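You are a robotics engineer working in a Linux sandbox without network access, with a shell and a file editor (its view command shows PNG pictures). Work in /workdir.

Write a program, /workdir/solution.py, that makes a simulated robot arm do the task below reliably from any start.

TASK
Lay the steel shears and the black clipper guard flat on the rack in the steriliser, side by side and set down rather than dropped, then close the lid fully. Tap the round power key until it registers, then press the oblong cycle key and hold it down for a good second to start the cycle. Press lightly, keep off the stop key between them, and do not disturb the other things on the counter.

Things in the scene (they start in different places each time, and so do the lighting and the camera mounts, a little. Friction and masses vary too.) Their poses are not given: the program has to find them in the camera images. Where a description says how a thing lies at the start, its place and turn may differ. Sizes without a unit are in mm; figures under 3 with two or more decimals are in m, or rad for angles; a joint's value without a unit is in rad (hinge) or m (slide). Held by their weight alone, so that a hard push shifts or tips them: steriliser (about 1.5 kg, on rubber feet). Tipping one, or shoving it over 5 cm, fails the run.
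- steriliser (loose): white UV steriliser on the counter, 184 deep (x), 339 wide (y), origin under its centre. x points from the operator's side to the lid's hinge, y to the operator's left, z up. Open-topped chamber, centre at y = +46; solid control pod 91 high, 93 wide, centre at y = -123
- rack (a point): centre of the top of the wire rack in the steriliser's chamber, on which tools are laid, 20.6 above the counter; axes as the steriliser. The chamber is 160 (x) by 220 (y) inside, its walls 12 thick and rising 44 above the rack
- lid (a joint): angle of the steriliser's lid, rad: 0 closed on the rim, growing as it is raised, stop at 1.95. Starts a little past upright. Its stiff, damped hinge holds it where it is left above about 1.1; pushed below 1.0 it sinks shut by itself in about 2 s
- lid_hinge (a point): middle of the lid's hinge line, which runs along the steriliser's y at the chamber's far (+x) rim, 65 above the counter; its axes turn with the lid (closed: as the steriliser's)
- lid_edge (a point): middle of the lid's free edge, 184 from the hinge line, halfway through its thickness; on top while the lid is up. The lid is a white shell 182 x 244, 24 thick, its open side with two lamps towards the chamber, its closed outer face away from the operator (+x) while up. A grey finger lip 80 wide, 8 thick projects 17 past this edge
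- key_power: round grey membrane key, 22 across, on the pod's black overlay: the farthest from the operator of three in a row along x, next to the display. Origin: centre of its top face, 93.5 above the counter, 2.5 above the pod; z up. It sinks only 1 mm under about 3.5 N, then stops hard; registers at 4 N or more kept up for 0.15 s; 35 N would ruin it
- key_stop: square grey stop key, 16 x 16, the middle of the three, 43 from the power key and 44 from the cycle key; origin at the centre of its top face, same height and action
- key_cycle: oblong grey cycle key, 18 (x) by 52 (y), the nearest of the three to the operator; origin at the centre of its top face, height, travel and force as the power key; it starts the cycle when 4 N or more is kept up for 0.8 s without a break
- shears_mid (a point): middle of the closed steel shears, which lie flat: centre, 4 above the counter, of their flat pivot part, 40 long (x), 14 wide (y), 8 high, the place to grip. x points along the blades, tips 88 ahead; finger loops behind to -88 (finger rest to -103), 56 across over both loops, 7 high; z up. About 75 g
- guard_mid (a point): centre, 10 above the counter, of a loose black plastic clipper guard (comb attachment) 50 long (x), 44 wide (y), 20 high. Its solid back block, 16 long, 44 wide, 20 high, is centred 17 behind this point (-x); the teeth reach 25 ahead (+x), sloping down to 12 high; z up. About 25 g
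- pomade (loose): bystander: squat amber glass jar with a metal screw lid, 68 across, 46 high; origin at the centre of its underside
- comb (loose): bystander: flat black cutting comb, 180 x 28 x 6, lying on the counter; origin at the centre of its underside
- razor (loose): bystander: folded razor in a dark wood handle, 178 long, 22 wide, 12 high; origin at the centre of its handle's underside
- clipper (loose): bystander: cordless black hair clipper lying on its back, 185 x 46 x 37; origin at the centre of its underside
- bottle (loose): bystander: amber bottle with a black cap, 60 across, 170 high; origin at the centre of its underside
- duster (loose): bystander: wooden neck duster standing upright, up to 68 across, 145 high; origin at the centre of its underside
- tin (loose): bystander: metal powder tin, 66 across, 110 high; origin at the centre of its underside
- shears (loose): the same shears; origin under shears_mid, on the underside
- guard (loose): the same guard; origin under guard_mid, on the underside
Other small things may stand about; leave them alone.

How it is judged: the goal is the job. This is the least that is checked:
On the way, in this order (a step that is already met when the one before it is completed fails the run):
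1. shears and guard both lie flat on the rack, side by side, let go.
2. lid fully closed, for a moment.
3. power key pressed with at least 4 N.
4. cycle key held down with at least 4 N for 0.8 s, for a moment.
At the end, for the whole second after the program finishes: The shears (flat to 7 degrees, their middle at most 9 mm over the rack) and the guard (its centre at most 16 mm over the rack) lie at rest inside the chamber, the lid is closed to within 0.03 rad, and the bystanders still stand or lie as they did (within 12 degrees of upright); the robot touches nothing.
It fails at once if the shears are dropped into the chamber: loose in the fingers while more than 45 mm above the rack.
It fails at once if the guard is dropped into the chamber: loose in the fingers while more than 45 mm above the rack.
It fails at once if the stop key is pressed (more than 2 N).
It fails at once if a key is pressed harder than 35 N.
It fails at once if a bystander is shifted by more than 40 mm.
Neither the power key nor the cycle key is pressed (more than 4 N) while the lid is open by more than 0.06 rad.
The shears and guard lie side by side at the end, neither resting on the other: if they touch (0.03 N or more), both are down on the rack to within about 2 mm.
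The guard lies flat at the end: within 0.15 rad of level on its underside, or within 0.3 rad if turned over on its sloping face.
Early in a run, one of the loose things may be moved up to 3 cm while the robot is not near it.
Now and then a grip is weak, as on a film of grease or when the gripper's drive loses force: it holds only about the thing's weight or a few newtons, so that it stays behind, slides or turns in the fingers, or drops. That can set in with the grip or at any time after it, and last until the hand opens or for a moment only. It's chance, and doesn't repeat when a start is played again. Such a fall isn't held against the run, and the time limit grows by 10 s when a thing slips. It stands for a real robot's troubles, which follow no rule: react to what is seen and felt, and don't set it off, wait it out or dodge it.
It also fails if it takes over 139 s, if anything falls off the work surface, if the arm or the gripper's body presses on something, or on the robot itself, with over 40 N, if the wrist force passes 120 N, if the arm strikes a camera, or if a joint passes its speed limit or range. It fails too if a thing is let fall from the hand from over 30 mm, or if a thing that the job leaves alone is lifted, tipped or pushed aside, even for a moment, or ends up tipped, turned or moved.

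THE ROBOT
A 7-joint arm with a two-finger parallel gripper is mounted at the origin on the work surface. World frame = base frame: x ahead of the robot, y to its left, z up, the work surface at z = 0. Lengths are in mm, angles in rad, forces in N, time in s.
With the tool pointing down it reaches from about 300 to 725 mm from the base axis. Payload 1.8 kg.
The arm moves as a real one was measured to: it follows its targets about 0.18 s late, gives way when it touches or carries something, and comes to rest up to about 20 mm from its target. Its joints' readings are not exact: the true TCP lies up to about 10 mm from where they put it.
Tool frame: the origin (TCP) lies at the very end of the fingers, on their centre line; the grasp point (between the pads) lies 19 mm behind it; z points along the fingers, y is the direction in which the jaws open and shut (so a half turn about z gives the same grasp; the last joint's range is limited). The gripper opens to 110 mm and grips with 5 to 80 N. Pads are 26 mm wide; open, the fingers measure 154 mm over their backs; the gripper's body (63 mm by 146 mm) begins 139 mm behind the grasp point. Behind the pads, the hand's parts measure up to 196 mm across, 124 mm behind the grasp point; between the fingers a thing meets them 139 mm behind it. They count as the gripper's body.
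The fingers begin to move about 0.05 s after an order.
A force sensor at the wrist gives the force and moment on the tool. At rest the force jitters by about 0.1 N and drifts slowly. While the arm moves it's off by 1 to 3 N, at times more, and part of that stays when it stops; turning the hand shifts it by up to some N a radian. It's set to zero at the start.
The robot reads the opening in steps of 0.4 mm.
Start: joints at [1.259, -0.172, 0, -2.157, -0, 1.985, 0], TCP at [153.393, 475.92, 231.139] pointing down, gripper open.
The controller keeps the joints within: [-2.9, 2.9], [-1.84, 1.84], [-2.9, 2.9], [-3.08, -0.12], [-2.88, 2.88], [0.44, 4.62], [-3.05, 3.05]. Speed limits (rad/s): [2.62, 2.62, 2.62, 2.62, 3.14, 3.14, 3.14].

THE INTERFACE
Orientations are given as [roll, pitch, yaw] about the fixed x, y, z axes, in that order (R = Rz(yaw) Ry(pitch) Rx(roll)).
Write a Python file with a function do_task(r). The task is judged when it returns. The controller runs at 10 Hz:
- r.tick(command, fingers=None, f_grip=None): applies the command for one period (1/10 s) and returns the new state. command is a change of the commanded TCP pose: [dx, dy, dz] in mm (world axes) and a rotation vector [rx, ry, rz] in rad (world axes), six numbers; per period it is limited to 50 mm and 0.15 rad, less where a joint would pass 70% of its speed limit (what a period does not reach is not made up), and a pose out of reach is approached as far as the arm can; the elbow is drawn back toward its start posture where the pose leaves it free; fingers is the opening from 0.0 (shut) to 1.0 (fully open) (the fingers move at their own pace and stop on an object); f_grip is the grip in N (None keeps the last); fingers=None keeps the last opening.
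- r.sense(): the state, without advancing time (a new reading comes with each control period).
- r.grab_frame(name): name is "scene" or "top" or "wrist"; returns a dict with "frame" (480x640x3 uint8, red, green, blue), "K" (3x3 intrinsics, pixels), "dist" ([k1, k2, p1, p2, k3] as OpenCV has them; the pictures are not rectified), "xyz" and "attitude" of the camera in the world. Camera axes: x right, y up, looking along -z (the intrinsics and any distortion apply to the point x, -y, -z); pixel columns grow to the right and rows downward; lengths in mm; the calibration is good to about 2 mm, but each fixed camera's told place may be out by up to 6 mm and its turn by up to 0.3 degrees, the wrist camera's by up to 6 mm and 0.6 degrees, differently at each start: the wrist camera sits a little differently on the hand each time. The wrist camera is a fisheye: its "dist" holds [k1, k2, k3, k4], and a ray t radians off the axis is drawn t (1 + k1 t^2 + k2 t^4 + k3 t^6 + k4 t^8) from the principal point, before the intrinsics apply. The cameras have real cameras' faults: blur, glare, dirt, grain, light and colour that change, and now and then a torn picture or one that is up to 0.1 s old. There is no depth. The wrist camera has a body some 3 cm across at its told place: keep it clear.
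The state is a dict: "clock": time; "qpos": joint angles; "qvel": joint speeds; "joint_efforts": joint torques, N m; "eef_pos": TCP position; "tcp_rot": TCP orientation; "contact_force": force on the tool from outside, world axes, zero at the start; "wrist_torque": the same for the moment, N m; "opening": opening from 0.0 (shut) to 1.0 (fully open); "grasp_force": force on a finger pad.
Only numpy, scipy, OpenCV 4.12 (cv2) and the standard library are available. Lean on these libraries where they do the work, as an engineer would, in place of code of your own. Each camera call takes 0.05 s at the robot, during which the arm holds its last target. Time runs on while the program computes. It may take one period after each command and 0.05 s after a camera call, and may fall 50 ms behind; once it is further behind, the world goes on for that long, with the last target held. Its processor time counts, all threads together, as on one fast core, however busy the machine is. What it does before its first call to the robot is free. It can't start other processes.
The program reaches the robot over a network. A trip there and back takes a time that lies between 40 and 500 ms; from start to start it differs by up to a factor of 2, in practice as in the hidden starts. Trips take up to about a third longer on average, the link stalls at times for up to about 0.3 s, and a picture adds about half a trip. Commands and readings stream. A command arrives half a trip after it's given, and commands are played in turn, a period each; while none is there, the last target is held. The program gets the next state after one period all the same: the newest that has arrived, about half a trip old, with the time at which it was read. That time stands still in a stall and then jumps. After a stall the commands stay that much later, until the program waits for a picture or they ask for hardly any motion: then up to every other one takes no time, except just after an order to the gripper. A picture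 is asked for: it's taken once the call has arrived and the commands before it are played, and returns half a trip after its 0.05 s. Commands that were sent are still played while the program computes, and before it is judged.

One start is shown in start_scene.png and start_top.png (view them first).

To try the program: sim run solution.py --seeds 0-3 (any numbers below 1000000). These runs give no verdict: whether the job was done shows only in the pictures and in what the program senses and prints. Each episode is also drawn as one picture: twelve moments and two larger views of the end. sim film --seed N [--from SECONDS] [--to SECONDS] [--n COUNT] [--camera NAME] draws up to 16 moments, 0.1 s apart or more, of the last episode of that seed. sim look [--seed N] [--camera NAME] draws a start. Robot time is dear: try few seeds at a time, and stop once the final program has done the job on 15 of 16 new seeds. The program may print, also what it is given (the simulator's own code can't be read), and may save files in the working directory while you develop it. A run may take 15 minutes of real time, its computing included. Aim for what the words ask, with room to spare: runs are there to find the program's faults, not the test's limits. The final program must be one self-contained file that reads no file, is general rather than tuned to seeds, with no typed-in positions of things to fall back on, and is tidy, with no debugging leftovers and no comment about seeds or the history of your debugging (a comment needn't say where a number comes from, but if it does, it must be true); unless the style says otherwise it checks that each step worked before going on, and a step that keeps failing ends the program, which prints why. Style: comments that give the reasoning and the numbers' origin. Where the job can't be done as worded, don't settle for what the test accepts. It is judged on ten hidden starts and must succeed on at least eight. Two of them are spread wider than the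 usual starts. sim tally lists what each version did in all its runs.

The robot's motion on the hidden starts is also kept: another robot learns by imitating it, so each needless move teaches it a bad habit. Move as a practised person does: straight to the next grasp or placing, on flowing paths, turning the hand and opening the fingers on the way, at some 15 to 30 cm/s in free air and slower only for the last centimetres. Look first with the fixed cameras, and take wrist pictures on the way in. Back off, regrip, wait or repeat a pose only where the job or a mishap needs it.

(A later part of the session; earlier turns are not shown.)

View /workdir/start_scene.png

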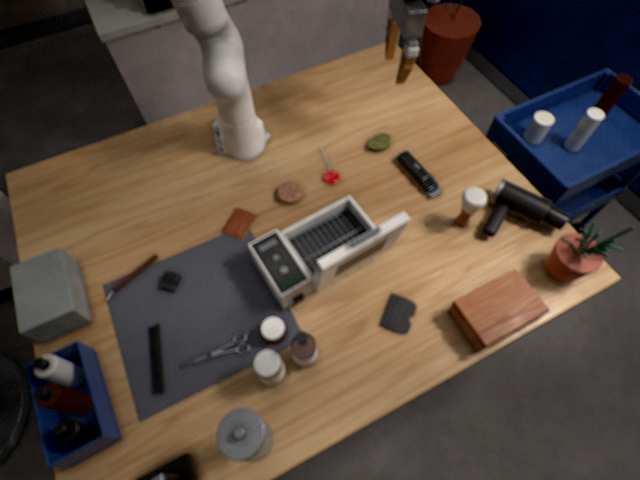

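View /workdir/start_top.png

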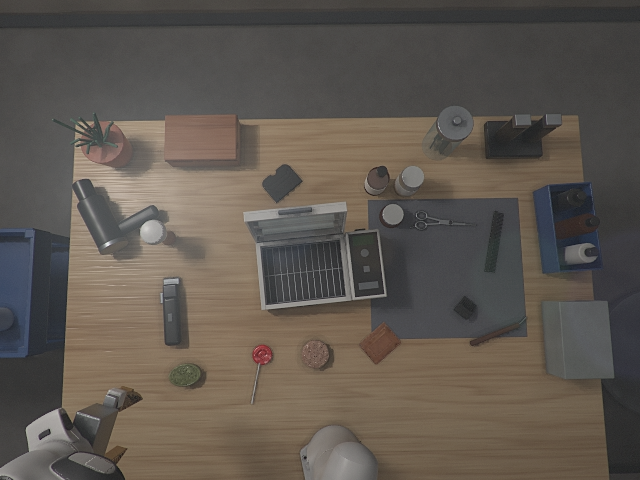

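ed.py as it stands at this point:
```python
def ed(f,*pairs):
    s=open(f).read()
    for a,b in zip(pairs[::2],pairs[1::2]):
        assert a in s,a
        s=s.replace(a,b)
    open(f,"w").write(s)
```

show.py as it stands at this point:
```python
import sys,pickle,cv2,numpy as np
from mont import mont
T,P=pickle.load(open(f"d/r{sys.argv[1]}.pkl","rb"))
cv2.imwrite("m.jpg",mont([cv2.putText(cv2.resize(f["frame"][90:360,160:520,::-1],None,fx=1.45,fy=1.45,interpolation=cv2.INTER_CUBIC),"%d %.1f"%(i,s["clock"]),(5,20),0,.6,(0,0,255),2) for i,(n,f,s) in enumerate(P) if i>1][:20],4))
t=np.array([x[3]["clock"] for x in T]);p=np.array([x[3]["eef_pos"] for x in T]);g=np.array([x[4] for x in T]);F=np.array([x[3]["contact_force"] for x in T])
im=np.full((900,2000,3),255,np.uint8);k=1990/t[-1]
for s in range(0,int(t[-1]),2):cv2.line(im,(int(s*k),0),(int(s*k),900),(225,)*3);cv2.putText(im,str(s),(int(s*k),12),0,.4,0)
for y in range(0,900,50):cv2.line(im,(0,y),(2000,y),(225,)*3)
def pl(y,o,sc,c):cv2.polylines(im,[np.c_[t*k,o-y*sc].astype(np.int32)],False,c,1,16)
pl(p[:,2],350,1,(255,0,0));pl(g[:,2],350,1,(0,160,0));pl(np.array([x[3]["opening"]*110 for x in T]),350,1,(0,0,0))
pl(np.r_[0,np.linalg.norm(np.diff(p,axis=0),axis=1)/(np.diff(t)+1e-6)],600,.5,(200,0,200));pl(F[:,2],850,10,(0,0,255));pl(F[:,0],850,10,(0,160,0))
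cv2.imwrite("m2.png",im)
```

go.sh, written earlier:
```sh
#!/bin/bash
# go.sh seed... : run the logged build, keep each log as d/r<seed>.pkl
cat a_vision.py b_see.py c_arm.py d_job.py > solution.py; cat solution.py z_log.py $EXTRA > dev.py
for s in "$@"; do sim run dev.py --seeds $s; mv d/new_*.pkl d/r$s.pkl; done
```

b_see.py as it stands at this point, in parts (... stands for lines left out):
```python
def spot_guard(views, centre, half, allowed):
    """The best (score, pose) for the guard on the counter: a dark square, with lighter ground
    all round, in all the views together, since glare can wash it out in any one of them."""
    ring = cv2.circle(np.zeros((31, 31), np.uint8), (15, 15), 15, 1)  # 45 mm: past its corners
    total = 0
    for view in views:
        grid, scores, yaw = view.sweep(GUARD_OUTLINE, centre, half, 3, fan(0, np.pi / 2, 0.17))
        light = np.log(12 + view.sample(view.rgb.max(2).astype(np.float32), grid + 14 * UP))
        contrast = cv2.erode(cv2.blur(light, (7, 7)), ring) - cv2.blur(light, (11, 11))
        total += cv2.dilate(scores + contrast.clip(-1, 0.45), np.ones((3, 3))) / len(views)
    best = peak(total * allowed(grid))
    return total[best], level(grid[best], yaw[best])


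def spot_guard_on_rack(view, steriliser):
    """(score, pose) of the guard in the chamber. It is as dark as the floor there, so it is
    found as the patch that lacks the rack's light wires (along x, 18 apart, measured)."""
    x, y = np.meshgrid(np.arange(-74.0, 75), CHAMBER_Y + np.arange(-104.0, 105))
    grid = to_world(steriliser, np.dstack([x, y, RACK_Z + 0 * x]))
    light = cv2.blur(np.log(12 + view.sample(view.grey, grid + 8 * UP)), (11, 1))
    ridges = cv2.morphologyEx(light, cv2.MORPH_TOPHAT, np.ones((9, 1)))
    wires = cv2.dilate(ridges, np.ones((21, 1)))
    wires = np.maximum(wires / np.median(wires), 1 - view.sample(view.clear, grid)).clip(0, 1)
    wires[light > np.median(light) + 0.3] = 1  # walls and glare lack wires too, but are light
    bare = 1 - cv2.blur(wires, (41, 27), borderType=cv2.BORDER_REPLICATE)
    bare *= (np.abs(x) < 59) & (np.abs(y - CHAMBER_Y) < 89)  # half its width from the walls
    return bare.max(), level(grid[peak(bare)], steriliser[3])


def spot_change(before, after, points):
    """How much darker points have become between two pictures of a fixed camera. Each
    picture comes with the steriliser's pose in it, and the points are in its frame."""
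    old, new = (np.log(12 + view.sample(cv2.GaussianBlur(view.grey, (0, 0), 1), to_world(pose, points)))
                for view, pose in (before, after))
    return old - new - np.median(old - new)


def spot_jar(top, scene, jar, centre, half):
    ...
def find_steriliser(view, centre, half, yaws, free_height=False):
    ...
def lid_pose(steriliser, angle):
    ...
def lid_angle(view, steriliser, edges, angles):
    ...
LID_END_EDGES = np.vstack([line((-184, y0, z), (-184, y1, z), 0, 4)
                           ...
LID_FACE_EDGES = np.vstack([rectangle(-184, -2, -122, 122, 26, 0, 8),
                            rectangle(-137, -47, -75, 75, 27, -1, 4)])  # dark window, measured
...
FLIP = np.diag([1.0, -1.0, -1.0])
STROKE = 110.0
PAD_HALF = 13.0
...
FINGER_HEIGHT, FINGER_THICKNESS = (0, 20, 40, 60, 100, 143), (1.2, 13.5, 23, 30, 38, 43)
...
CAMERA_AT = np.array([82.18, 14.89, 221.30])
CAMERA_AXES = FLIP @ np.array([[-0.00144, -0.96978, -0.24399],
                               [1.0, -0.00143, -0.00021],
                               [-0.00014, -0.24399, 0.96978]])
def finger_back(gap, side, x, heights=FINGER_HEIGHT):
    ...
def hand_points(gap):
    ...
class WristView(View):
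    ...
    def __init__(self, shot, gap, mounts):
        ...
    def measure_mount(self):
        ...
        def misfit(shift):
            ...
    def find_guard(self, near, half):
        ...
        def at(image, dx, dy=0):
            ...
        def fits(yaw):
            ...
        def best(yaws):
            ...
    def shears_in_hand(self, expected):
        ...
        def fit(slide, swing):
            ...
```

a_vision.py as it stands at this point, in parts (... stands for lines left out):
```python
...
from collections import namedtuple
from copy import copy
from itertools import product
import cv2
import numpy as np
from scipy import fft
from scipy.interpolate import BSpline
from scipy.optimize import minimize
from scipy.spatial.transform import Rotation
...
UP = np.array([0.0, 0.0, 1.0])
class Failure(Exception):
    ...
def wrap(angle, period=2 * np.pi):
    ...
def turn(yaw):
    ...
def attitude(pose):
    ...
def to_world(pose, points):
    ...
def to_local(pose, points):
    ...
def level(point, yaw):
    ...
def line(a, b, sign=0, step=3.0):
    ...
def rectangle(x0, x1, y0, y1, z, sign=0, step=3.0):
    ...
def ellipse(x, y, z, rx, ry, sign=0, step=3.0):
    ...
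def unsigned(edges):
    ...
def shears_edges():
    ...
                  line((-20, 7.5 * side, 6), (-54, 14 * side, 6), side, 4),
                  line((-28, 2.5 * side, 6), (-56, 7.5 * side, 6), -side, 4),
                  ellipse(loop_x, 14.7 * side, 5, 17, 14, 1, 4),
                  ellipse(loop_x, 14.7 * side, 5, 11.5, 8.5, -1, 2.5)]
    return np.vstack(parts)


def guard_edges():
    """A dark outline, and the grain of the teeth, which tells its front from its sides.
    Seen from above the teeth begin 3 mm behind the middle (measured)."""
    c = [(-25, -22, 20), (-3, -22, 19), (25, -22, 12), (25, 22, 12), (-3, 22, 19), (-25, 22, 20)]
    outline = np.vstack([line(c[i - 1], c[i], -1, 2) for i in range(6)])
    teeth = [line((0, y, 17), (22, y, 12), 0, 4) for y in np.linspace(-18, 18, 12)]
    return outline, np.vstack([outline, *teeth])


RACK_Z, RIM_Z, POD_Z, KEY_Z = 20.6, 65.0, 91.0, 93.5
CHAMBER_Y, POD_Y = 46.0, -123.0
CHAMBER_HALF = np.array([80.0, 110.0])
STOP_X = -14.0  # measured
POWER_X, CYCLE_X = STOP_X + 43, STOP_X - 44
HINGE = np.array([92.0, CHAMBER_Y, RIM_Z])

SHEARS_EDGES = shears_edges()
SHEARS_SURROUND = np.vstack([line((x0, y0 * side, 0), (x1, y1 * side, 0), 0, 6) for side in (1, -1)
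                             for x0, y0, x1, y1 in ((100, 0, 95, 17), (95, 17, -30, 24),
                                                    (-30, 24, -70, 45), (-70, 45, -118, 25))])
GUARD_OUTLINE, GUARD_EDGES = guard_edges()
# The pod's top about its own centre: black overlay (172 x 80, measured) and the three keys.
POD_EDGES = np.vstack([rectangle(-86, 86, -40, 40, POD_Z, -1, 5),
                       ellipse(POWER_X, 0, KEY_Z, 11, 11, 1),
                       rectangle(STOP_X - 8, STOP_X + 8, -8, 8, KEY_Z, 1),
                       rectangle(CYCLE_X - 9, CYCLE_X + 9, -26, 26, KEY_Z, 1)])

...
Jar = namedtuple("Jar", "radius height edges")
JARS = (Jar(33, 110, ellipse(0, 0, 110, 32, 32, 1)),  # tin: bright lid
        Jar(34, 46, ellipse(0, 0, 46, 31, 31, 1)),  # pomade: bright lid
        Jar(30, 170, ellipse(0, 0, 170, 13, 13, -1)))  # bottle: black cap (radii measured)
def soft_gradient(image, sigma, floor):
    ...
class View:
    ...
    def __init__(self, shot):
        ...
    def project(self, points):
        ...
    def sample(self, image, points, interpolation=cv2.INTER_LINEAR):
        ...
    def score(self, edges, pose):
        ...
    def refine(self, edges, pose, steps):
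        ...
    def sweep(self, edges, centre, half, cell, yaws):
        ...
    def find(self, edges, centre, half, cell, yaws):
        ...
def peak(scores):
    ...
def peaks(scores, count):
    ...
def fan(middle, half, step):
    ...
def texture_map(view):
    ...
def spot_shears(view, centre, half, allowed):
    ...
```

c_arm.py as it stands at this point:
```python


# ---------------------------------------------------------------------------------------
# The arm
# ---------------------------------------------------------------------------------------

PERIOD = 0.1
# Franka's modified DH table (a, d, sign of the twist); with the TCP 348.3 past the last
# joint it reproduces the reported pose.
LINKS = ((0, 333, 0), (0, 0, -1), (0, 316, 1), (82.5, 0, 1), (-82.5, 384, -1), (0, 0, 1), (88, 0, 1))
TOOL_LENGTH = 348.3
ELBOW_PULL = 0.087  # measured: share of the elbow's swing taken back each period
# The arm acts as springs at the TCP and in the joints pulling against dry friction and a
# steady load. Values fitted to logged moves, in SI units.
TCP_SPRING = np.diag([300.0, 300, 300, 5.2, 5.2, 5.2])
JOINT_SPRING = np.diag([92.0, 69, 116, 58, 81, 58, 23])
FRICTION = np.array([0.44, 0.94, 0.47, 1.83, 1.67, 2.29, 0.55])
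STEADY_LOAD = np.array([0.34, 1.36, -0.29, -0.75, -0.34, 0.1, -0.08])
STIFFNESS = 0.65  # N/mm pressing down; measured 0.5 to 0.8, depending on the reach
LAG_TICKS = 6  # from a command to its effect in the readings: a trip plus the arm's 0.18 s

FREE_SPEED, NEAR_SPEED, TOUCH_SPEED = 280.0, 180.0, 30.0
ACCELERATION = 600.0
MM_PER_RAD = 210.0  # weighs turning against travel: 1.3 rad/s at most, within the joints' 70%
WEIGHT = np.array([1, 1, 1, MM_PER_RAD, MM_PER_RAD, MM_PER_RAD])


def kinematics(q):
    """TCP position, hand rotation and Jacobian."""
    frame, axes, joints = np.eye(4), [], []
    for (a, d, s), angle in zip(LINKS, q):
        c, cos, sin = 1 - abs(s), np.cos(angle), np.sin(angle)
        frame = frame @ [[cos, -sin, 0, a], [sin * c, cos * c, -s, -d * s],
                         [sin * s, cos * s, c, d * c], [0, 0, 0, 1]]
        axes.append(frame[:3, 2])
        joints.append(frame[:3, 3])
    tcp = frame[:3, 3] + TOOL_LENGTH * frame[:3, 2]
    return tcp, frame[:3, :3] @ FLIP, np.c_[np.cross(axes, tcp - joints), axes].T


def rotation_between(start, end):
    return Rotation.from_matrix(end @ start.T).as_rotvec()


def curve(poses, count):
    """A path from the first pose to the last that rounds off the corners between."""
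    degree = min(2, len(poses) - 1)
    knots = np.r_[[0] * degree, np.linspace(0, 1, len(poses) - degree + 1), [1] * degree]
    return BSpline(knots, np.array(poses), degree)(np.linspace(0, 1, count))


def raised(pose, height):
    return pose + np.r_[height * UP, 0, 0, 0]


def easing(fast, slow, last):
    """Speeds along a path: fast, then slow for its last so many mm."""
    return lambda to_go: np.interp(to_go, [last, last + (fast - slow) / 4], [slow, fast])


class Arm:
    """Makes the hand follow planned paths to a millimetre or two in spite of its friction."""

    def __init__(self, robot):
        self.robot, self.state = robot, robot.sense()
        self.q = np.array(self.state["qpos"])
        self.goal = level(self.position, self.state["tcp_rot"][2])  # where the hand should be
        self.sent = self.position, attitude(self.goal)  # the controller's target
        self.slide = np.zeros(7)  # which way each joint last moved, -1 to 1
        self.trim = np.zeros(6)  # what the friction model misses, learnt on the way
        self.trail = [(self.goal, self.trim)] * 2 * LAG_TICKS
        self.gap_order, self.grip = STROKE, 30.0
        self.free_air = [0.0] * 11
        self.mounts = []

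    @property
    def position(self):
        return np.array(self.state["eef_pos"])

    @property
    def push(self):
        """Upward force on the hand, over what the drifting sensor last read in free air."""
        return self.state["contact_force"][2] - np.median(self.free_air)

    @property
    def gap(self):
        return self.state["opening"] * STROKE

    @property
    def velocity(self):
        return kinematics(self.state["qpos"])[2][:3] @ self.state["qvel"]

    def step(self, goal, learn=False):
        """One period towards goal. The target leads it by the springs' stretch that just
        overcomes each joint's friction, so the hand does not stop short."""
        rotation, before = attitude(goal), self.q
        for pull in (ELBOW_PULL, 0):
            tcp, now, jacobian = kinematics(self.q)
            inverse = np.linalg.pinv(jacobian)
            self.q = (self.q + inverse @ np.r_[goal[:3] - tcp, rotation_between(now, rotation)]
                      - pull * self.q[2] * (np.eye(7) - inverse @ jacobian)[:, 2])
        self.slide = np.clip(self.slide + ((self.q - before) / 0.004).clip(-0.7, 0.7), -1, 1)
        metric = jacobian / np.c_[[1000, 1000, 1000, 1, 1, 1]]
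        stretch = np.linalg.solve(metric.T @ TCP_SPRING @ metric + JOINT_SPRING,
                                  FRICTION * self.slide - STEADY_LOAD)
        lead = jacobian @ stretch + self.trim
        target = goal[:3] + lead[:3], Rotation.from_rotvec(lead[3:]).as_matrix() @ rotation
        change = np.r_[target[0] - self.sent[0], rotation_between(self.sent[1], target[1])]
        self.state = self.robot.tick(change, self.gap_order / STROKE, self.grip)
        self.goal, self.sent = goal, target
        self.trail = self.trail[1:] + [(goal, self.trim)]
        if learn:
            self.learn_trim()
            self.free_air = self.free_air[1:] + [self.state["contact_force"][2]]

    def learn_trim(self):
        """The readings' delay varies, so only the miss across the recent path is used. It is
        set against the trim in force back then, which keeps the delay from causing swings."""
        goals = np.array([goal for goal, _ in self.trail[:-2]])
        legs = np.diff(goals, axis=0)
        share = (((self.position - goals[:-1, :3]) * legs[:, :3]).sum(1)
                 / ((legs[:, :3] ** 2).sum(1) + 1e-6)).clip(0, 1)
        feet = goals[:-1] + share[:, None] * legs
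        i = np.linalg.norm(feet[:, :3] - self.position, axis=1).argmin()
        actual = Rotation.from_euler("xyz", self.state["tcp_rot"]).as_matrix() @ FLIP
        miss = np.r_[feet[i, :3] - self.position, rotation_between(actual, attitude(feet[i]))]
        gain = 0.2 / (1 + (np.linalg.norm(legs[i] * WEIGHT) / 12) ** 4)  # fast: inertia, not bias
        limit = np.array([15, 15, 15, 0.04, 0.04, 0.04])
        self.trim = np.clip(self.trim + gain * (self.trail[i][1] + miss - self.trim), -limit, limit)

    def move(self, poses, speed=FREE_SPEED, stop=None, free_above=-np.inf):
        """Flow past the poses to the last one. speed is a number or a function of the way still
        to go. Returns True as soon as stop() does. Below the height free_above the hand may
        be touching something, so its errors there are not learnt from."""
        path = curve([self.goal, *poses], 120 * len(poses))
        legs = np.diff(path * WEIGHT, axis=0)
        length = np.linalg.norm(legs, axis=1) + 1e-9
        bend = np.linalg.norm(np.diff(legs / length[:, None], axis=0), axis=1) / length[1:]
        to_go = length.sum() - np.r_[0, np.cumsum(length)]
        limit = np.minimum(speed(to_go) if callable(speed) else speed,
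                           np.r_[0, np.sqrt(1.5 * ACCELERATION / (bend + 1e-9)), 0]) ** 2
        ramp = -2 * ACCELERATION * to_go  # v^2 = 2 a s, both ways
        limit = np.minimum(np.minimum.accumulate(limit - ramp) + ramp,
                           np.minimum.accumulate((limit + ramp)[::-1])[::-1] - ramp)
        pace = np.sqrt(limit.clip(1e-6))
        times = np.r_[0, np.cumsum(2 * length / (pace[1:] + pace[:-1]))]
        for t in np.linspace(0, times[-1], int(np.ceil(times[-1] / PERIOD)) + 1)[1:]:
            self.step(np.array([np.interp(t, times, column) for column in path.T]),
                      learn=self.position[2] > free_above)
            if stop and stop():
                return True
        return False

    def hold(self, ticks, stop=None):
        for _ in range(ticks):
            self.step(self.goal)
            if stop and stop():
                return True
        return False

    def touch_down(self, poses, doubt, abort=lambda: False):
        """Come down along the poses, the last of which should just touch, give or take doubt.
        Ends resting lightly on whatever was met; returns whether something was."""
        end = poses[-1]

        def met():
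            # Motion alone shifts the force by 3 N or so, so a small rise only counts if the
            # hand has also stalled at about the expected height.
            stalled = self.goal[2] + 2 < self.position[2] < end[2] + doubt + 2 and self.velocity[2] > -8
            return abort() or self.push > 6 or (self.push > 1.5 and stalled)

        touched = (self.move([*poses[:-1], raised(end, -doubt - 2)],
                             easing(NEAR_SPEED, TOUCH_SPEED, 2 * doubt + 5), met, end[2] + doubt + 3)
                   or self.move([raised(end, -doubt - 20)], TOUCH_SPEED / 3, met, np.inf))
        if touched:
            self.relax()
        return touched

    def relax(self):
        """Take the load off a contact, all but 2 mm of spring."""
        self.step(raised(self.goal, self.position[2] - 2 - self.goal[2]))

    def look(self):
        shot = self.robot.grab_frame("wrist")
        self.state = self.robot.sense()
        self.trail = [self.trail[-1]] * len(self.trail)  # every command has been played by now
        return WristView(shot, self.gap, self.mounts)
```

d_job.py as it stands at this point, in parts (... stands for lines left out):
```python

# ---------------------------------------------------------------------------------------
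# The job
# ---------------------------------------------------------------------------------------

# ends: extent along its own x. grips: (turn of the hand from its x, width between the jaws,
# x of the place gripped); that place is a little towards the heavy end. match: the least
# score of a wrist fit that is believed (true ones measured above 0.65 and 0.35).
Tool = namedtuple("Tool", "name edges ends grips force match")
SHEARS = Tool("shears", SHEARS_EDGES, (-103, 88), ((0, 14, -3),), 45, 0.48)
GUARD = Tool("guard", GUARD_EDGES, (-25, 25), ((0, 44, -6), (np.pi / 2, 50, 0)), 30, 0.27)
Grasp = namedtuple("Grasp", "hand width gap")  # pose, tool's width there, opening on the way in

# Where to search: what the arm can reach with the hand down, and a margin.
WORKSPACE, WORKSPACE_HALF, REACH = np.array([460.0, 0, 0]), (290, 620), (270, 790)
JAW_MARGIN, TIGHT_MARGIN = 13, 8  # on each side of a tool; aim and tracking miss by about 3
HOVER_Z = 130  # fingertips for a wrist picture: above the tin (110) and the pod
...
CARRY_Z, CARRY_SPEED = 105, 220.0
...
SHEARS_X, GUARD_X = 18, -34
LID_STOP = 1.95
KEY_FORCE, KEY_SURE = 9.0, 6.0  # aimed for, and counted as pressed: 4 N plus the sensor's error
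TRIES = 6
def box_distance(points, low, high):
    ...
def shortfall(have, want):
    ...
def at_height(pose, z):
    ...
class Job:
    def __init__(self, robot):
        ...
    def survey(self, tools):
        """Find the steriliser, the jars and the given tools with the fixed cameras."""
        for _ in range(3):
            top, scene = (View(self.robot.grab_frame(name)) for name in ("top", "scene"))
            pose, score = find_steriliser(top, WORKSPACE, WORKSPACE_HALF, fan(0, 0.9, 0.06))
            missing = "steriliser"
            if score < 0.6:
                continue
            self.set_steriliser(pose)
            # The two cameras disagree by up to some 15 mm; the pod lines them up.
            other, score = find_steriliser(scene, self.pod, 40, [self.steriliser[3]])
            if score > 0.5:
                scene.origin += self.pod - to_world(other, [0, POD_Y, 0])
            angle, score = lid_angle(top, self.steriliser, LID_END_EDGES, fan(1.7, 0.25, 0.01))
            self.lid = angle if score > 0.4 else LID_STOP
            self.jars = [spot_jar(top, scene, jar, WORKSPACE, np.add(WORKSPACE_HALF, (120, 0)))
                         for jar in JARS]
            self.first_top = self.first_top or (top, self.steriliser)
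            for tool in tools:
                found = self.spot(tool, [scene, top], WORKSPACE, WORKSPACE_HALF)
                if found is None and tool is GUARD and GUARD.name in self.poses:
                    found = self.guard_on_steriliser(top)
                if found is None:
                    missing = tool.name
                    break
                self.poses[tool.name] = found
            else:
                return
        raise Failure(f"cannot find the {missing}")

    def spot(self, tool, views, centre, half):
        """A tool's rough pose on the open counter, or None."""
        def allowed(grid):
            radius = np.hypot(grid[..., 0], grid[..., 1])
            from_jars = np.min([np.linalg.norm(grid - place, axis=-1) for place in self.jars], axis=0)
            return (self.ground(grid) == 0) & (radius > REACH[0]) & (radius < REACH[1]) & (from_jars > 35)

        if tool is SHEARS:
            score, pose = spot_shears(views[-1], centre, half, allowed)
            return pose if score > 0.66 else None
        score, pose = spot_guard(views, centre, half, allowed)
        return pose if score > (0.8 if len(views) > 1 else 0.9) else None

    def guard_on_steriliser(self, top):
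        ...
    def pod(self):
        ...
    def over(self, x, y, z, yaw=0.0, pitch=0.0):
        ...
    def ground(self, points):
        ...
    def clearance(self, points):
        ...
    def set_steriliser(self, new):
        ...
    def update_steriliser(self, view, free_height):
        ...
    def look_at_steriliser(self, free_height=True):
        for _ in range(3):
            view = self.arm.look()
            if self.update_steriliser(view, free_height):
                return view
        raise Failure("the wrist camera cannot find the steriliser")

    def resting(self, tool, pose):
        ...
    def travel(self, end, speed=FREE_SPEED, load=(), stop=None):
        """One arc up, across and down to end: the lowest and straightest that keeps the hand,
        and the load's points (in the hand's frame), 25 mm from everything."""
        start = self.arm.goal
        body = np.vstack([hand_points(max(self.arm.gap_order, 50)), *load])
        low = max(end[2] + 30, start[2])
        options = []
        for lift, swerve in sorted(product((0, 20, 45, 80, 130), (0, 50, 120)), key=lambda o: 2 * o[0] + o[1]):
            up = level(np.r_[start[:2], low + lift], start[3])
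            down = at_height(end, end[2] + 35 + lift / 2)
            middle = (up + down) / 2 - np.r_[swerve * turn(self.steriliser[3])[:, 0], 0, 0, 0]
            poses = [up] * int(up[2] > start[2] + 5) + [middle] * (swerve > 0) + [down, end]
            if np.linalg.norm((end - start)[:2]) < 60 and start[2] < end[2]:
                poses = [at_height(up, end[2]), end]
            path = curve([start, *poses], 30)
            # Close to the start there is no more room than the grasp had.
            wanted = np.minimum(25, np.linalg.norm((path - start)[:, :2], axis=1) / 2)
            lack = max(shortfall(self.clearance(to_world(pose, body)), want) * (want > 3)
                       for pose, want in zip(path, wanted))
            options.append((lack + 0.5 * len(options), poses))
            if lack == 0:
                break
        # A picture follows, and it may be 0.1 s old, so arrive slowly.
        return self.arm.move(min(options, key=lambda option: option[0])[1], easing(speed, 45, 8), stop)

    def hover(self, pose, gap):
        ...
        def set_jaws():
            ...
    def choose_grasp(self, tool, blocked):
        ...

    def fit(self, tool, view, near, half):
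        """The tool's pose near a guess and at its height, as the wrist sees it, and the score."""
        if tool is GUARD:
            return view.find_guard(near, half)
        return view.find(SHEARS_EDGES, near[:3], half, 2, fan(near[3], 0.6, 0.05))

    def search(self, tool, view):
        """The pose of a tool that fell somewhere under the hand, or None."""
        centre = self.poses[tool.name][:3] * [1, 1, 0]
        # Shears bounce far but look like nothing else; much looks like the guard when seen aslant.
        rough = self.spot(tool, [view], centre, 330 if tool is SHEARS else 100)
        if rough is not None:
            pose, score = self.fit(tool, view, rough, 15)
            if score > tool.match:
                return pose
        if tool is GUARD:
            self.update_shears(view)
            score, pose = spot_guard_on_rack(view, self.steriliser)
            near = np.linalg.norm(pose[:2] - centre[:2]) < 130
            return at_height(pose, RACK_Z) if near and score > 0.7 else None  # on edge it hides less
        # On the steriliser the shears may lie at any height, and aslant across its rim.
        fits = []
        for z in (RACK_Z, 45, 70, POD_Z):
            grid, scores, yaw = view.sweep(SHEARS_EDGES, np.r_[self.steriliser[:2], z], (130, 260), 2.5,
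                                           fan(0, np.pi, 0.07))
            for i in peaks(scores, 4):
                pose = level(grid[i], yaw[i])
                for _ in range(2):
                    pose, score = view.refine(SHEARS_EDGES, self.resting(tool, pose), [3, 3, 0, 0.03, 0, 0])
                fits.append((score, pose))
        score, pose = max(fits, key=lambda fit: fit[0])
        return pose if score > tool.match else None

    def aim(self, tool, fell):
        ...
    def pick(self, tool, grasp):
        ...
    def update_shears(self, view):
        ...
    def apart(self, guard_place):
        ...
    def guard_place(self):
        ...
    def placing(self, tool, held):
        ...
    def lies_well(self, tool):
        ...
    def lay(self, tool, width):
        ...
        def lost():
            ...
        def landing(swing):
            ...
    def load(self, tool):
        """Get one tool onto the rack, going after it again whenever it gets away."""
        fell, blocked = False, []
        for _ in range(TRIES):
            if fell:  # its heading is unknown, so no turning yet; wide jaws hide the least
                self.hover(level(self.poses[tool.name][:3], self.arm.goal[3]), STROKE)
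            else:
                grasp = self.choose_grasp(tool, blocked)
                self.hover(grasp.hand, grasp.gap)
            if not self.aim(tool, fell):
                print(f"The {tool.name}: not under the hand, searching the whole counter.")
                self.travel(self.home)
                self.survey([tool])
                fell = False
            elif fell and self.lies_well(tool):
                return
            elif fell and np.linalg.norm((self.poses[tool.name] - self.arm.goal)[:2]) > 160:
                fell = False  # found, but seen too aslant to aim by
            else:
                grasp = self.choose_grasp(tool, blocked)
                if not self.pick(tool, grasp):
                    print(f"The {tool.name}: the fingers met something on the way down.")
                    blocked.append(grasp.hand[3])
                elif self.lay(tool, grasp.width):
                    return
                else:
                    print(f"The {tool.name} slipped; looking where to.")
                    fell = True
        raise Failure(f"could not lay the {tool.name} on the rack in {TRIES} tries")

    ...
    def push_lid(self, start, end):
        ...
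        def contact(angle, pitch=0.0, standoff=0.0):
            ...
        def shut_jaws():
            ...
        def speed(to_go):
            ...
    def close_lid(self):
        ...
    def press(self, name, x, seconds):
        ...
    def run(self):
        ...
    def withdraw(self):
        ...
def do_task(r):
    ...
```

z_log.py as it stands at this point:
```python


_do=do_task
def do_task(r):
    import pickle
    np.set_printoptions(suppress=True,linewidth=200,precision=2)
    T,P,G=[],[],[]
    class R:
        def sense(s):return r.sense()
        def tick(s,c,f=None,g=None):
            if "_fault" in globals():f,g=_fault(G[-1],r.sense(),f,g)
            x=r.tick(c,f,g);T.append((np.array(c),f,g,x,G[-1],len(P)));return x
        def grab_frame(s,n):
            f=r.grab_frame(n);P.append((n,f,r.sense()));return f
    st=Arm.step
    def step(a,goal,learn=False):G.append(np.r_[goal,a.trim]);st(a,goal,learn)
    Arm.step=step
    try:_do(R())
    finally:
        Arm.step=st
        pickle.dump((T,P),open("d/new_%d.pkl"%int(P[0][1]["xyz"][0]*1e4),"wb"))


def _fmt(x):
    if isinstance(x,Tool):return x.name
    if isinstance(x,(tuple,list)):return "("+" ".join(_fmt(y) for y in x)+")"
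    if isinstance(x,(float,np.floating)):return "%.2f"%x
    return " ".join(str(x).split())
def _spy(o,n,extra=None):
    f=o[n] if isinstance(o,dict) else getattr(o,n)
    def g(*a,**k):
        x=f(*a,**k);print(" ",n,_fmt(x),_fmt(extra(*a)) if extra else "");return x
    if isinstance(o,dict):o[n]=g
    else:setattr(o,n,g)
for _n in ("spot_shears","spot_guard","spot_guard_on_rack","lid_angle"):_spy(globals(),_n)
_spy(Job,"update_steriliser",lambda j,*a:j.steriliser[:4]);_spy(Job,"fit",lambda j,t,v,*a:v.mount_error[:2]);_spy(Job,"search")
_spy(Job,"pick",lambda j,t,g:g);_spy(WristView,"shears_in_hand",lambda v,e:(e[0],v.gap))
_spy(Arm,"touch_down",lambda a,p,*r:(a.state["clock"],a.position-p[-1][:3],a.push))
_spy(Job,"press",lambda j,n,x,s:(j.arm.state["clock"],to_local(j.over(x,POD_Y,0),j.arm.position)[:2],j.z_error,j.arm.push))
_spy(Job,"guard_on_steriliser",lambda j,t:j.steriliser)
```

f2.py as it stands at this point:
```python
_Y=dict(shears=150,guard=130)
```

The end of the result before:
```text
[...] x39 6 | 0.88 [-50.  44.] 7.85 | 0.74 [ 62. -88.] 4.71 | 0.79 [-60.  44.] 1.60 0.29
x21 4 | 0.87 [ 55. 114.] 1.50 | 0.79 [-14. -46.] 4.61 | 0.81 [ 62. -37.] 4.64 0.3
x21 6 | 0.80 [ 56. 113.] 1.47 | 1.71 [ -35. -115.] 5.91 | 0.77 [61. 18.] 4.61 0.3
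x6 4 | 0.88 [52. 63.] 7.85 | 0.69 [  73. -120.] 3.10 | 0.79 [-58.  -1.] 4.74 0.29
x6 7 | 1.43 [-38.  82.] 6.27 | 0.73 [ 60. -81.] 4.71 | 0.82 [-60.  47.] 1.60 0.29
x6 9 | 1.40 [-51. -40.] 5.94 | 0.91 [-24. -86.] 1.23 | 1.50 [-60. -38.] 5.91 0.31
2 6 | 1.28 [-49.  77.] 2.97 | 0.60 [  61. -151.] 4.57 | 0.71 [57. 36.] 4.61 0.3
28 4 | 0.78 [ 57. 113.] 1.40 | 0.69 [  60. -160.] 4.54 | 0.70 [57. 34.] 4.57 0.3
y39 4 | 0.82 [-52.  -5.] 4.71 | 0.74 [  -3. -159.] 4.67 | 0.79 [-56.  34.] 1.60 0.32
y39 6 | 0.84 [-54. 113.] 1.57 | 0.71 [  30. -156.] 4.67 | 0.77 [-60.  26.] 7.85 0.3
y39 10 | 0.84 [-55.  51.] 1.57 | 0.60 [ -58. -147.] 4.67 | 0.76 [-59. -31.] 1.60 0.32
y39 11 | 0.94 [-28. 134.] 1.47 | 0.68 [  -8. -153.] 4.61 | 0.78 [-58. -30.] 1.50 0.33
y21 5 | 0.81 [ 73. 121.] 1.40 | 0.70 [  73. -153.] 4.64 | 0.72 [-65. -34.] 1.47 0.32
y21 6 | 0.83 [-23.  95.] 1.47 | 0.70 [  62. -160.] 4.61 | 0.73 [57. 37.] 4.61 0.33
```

```bash
cd /workdir; python3 - <<'E'
from ed import ed
def cut(f,a,b,new=""):
    s=open(f).read();i=s.index(a);j=s.index(b,i);open(f,"w").write(s[:i]+new+s[j:])
cut("b_see.py","def spot_guard_on_rack","def spot_change")
cut("a_vision.py","def guard_edges","RACK_Z, RIM_Z")
ed("a_vision.py","GUARD_OUTLINE, GUARD_EDGES = guard_edges()","GUARD_EDGES = rectangle(-25, 25, -22, 22, 17, -1, 2)")
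ed("b_see.py","GUARD_OUTLINE","GUARD_EDGES")
ed("c_arm.py","            return abort() or self.push > 6 or (self.push > 1.5 and stalled)","            limit = 1.5 if stalled else 5 if self.velocity[2] > -40 else 25  # a glancing blow passes\n            return abort() or self.push > limit")
cut("d_job.py","    def search(","    def pick(",'''    def search_guard(self, view, centre):
        """The pose of a guard that fell near centre, or None. Rack wires can score 0.94 as
        teeth and the real ones 1.28 or more (measured). Seeing them shows that it lies flat."""
        areas = [(centre, 130)]
        if np.linalg.norm(centre - self.steriliser[:3]) < 330:
            areas += [(to_world(self.steriliser, [0, CHAMBER_Y, 0]) * [1, 1, 0] + RACK_Z * UP, 105),
                      (self.pod * [1, 1, 0] + POD_Z * UP, 85)]
        fits = [view.find_guard(*area) for area in areas]
        pose, score = max(fits, key=lambda fit: fit[1] * (self.ground(fit[0][:3]) == fit[0][2]))
        if score > 1.08 and self.ground(pose[:3]) == pose[2]:
            return pose
        # Only close by: seen aslant, much else is a dark lump too.
        rough = self.spot(GUARD, [view], centre, 100)
        if rough is None:
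            return None
        pose, score = view.find_guard(rough, 18)
        return pose if score > GUARD.match else rough

    def search_shears(self, view, centre):
        """The pose of shears that fell near centre, or None. They can bounce 250 mm (measured)."""
        rough = self.spot(SHEARS, [view], centre, 330)
        if rough is not None:
            pose, score = self.fit(SHEARS, view, rough, 15)
            if score > SHEARS.match:
                return pose
        # On the steriliser they may lie at any height, and aslant across its rim.
        fits = []
        for z in (RACK_Z, 45, 70, POD_Z):
            grid, scores, yaw = view.sweep(SHEARS_EDGES, np.r_[self.steriliser[:2], z], (130, 260),
                                           2.5, fan(0, np.pi, 0.07))
            for i in peaks(scores, 4):
                pose = level(grid[i], yaw[i])
                for _ in range(2):
                    pose, score = view.refine(SHEARS_EDGES, self.resting(SHEARS, pose),
                                              [3, 3, 0, 0.03, 0, 0])
                fits.append((score, pose))
        score, pose = max(fits, key=lambda fit: fit[0])
        return pose if score > SHEARS.match else None

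    def aim(self, tool, fell):
        """Fix the tool's pose, and its neighbours', from the hover. False if it is not in sight."""
        search = self.search_shears if tool is SHEARS else self.search_guard
        for again in (False, True):
            if again:  # dirt or glare on the lens may hide it, so look from a little aside
                self.travel(self.arm.goal - np.r_[45 * turn(self.steriliser[3])[:, 0], 0, 0, 0])
            view = self.arm.look()
            if np.linalg.norm((self.pod - view.hand[:3])[:2]) < 300:
                self.update_steriliser(view, free_height=False)
            near = self.poses[tool.name]
            for i, (jar, place) in enumerate(zip(JARS, self.jars)):
                if np.linalg.norm(place - near[:3]) < 170:
                    pose, score = view.find(jar.edges, place, 45, 2, [0])
                    self.jars[i] = pose[:3] if score > 0.55 else place
            # 70: the cameras' and the arm's errors, and the 30 by which it may have been moved
            pose, score = (None, 0) if fell else self.fit(tool, view, near, 12 if near[2] else 70)
            if score < tool.match:
                pose = search(view, near[:3] * [1, 1, 0])
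            if pose is not None:
                self.poses[tool.name] = pose
                return True
        # A guard on edge shows no teeth; on the steriliser the top camera's fix has to do.
        return tool is GUARD and near[2] > 0 and not fell

''')
ed("d_job.py","30, 0.27)","30, 0.72)","above 0.65 and 0.35","above 0.6 and 0.73","< 60 and start[2] < end[2]:\n                poses = [at_height(up, end[2]), end]","< 60:\n                poses = [at_height(up, end[2])] * int(start[2] < end[2] - 5) + [end]",
"""                    print(f"The {tool.name} slipped; looking where to.")
                    fell = True""","""                    print(f"The {tool.name} slipped; looking where to.")
                    fell = True""",
"""            return (self.ground(grid) == 0) & (radius > REACH[0]) & (radius < REACH[1]) & (from_jars > 35)
""","""            return ((self.ground(grid) == 0) & (radius > REACH[0]) & (radius < REACH[1])
                    & (from_jars > 35))
""",
'def spot(self, tool, views, centre, half):\n        """A tool\'s rough pose on the open counter, or None."""','def spot(self, tool, views, centre, half, slack=0.0):\n        """A tool\'s rough pose on the open counter, or None. The limits lie between the measured\n        scores of the tools and of clutter; slack lowers them."""',
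"score > 0.66 else","score > 0.66 - slack else","else 0.9) else","else 0.9) - slack else",
"""        for _ in range(3):
            top, scene""","""        for slack in (0, 0.08, 0.16):  # a poor match will do in the end: the wrist checks it
            top, scene""","[scene, top], WORKSPACE, WORKSPACE_HALF)","[scene, top], WORKSPACE, WORKSPACE_HALF, slack)")
ed("z_log.py",'"spot_guard_on_rack",',"",'_spy(Job,"search")','_spy(Job,"search_guard");_spy(Job,"search_shears")')
E
cat > f4.py <<'E'
_pick=Job.pick;_done=set()
def _p(j,t,g):
    if t is SHEARS or _done:return _pick(j,t,g)
    _done.add(1);a=j.arm;p=j.poses["guard"];h=level(p[:3]+[0,0,13],g.hand[3]+wrap(p[3]+np.pi/2-g.hand[3],np.pi));h[4]=-.6
    a.gap_order,a.grip=76,30
    a.move([raised(h,70),raised(h,40),h],100);a.hold(6);a.gap_order=0;a.hold(5)
    k=raised(h,12);k[4]=.8;a.move([raised(h,50),raised(k,40),k],100);a.hold(6);a.gap_order=80;a.hold(4);a.move([raised(k,50),level(h[:3]+[0,0,70],h[3])]);a.gap_order=0;a.hold(9);return True
Job.pick=_p
E
F='grep -v -e drawn -e ^1.run -e printed -e update_steriliser'
echo '_Y=dict(shears=150,guard=130)' > f2.py;echo '_Y=dict(shears=75,guard=150)' > f1.py
EXTRA="f0.py f2.py" ./go.sh 21 | $F; python3 show.py 21; cp m.jpg m1.jpg;EXTRA="f0.py f1.py" ./go.sh 39 | $F; python3 show.py 39; cp m.jpg m3.jpg; EXTRA=f4.py ./go.sh 13 | $F; python3 show.py 13;python3 -c "
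import cv2,numpy as np
cv2.imwrite('m.jpg',cv2.resize(np.vstack([cv2.imread(f) for f in ('m1.jpg','m3.jpg','m.jpg')]),None,fx=.7,fy=.7,interpolation=3))"
```

View /workdir/m.jpg

```text
seed 21: ran (17.81 s, 1.77 s of it while the program computed)
  peaks (forces smoothed over 0.04 s; joint_speed as a share of its limit): {'wrist_N': 12.22, 'joint_speed': 0.27}
      lid_angle (1.79 0.80) 
      spot_shears (0.83 [ 582.5 -200. 0. -0.34 0. 0. ]) 
      spot_guard (1.37 [ 451. -513. 0. 1.49 0. 0. ]) 
      fit ([ 583.13 -217.32 0. -0.37 0. 0. ] 0.77) [-1.37 0.28]
      touch_down True (8.43 [-0.5 1.88 -0.15] 8.19)
      pick True ([ 580.33 -216.23 4. -0.37 0. 0. ] 14 40)
    The shears slipped; looking where to.
      spot_shears (0.55 [205.48 217.94 0. 2.81 0. 0. ]) 
      search_shears [608.06 293.6 65. -1.74 0. 0. ] 
    Stopped: no room for the fingers around the shears.
seed 39: ran (47.15 s, 2.34 s of it while the program computed)
  peaks (forces smoothed over 0.04 s; joint_speed as a share of its limit): {'wrist_N': 12.9, 'joint_speed': 0.46}
      lid_angle (1.78 0.87) 
      spot_shears (1.07 [ 495. -322.5 0. 2.25 0. 0. ]) 
      spot_guard (1.01 [ 508. -219. 0. -1.06 0. 0. ]) 
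      fit ([ 498.69 -332.06 0. 2.24 0. 0. ] 0.85) [-1.5 1.64]
      touch_down True (8.64 [ 0.41 2.02 -0.11] 6.04)
      pick True ([ 500.54 -334.42 4. -0.9 0. 0. ] 14 40)
    The shears slipped; looking where to.
      spot_shears (0.43 [424.57 -3.42 0. 2.88 0. 0. ]) 
      search_shears [493.67 63.83 91. 1.77 0. 0. ] 
      pick True ([494.27 60.89 95. -1.37 -0. 0. ] 14 40)
      shears_in_hand [-3.23 0. 0. 3.14 0. 0. ] (-3.23 10.86)
      touch_down True (21.10 [-0.89 -0.34 1.88] 3.35)
      fit ([ 515.13 -212.74 0. 0.4 0. 0. ] 1.46) [-1.6 1.95]
      touch_down True (28.39 [-1.66 1.75 -1.15] 7.32)
      pick True ([ 509.6 -215.07 4.94 0.4 0. 0. ] 44 70)
    The guard slipped; looking where to.
      search_guard [463.17 171.77 20.6 0.63 0. 0. ] 
      lid_angle (0.03 0.67) 
      press None (41.60 [-1.91 -0.78] 3.86 7.27)
      press None (44.60 [-2.04 1.76] 3.05 12.13)
    Tools laid on the rack, lid shut, power and cycle keys pressed.
seed 13: ran (68.43 s, 1.75 s of it while the program computed)
  peaks (forces smoothed over 0.04 s; joint_speed as a share of its limit): {'wrist_N': 14.05, 'joint_speed': 0.72}
      lid_angle (1.67 0.83) 
      spot_shears (0.87 [ 560. -145. 0. 1.55 0. 0. ]) 
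      spot_guard (1.30 [ 502. -381. 0. -1.4 0. 0. ]) 
      fit ([ 559.97 -160.99 0. 1.48 0. 0. ] 0.74) [1.96 2.58]
      touch_down True (9.35 [-1.36 0.98 -0.22] 7.09)
      pick True ([ 559.7 -163.98 4. -1.66 0. 0. ] 14 40)
      shears_in_hand [-2.18 0. 0. 3.14 0. 0. ] (-2.18 12.26)
      touch_down True (15.14 [-1.58 -1.63 0.36] 5.76)
      fit ([ 508.5 -417.55 0. 4.81 0. 0. ] 1.42) [1.02 2.84]
    The guard slipped; looking where to.
      spot_guard (1.11 [ 481.5 -414.55 0. -1.57 0. 0. ]) 
      search_guard [ 481.5 -414.55 0. -1.57 0. 0. ] 
      touch_down True (37.25 [2.83 5.6 1.66] 3.12)
      pick True ([ 481.5 -408.55 3.53 -1.57 0. 0. ] 44 70)
      fit ([518.64 220.32 20.6 1.51 0. 0. ] 0.81) [0.78 3.14]
      touch_down True (45.40 [ 1.59 5.64 -5.32] 3.43)
    The guard slipped; looking where to.
      search_guard [496.71 243.39 20.6 3.07 0. 0. ] 
      touch_down True (50.21 [-2.68 5.51 2.7 ] 7.68)
      pick True ([502.69 242.94 25.36 -0.08 0. 0. ] 44 82)
      fit ([543.74 219.69 20.6 1.32 0. 0. ] 0.83) [0.6 2.99]
      touch_down True (54.02 [1.35 3.57 0.63] 7.94)
      lid_angle (0.02 0.86) 
      press None (62.29 [-1.15 5.2 ] 3.68 9.64)
      press None (65.61 [-0.62 4.86] 2.93 12.11)
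    Tools laid on the rack, lid shut, power and cycle keys pressed.
```

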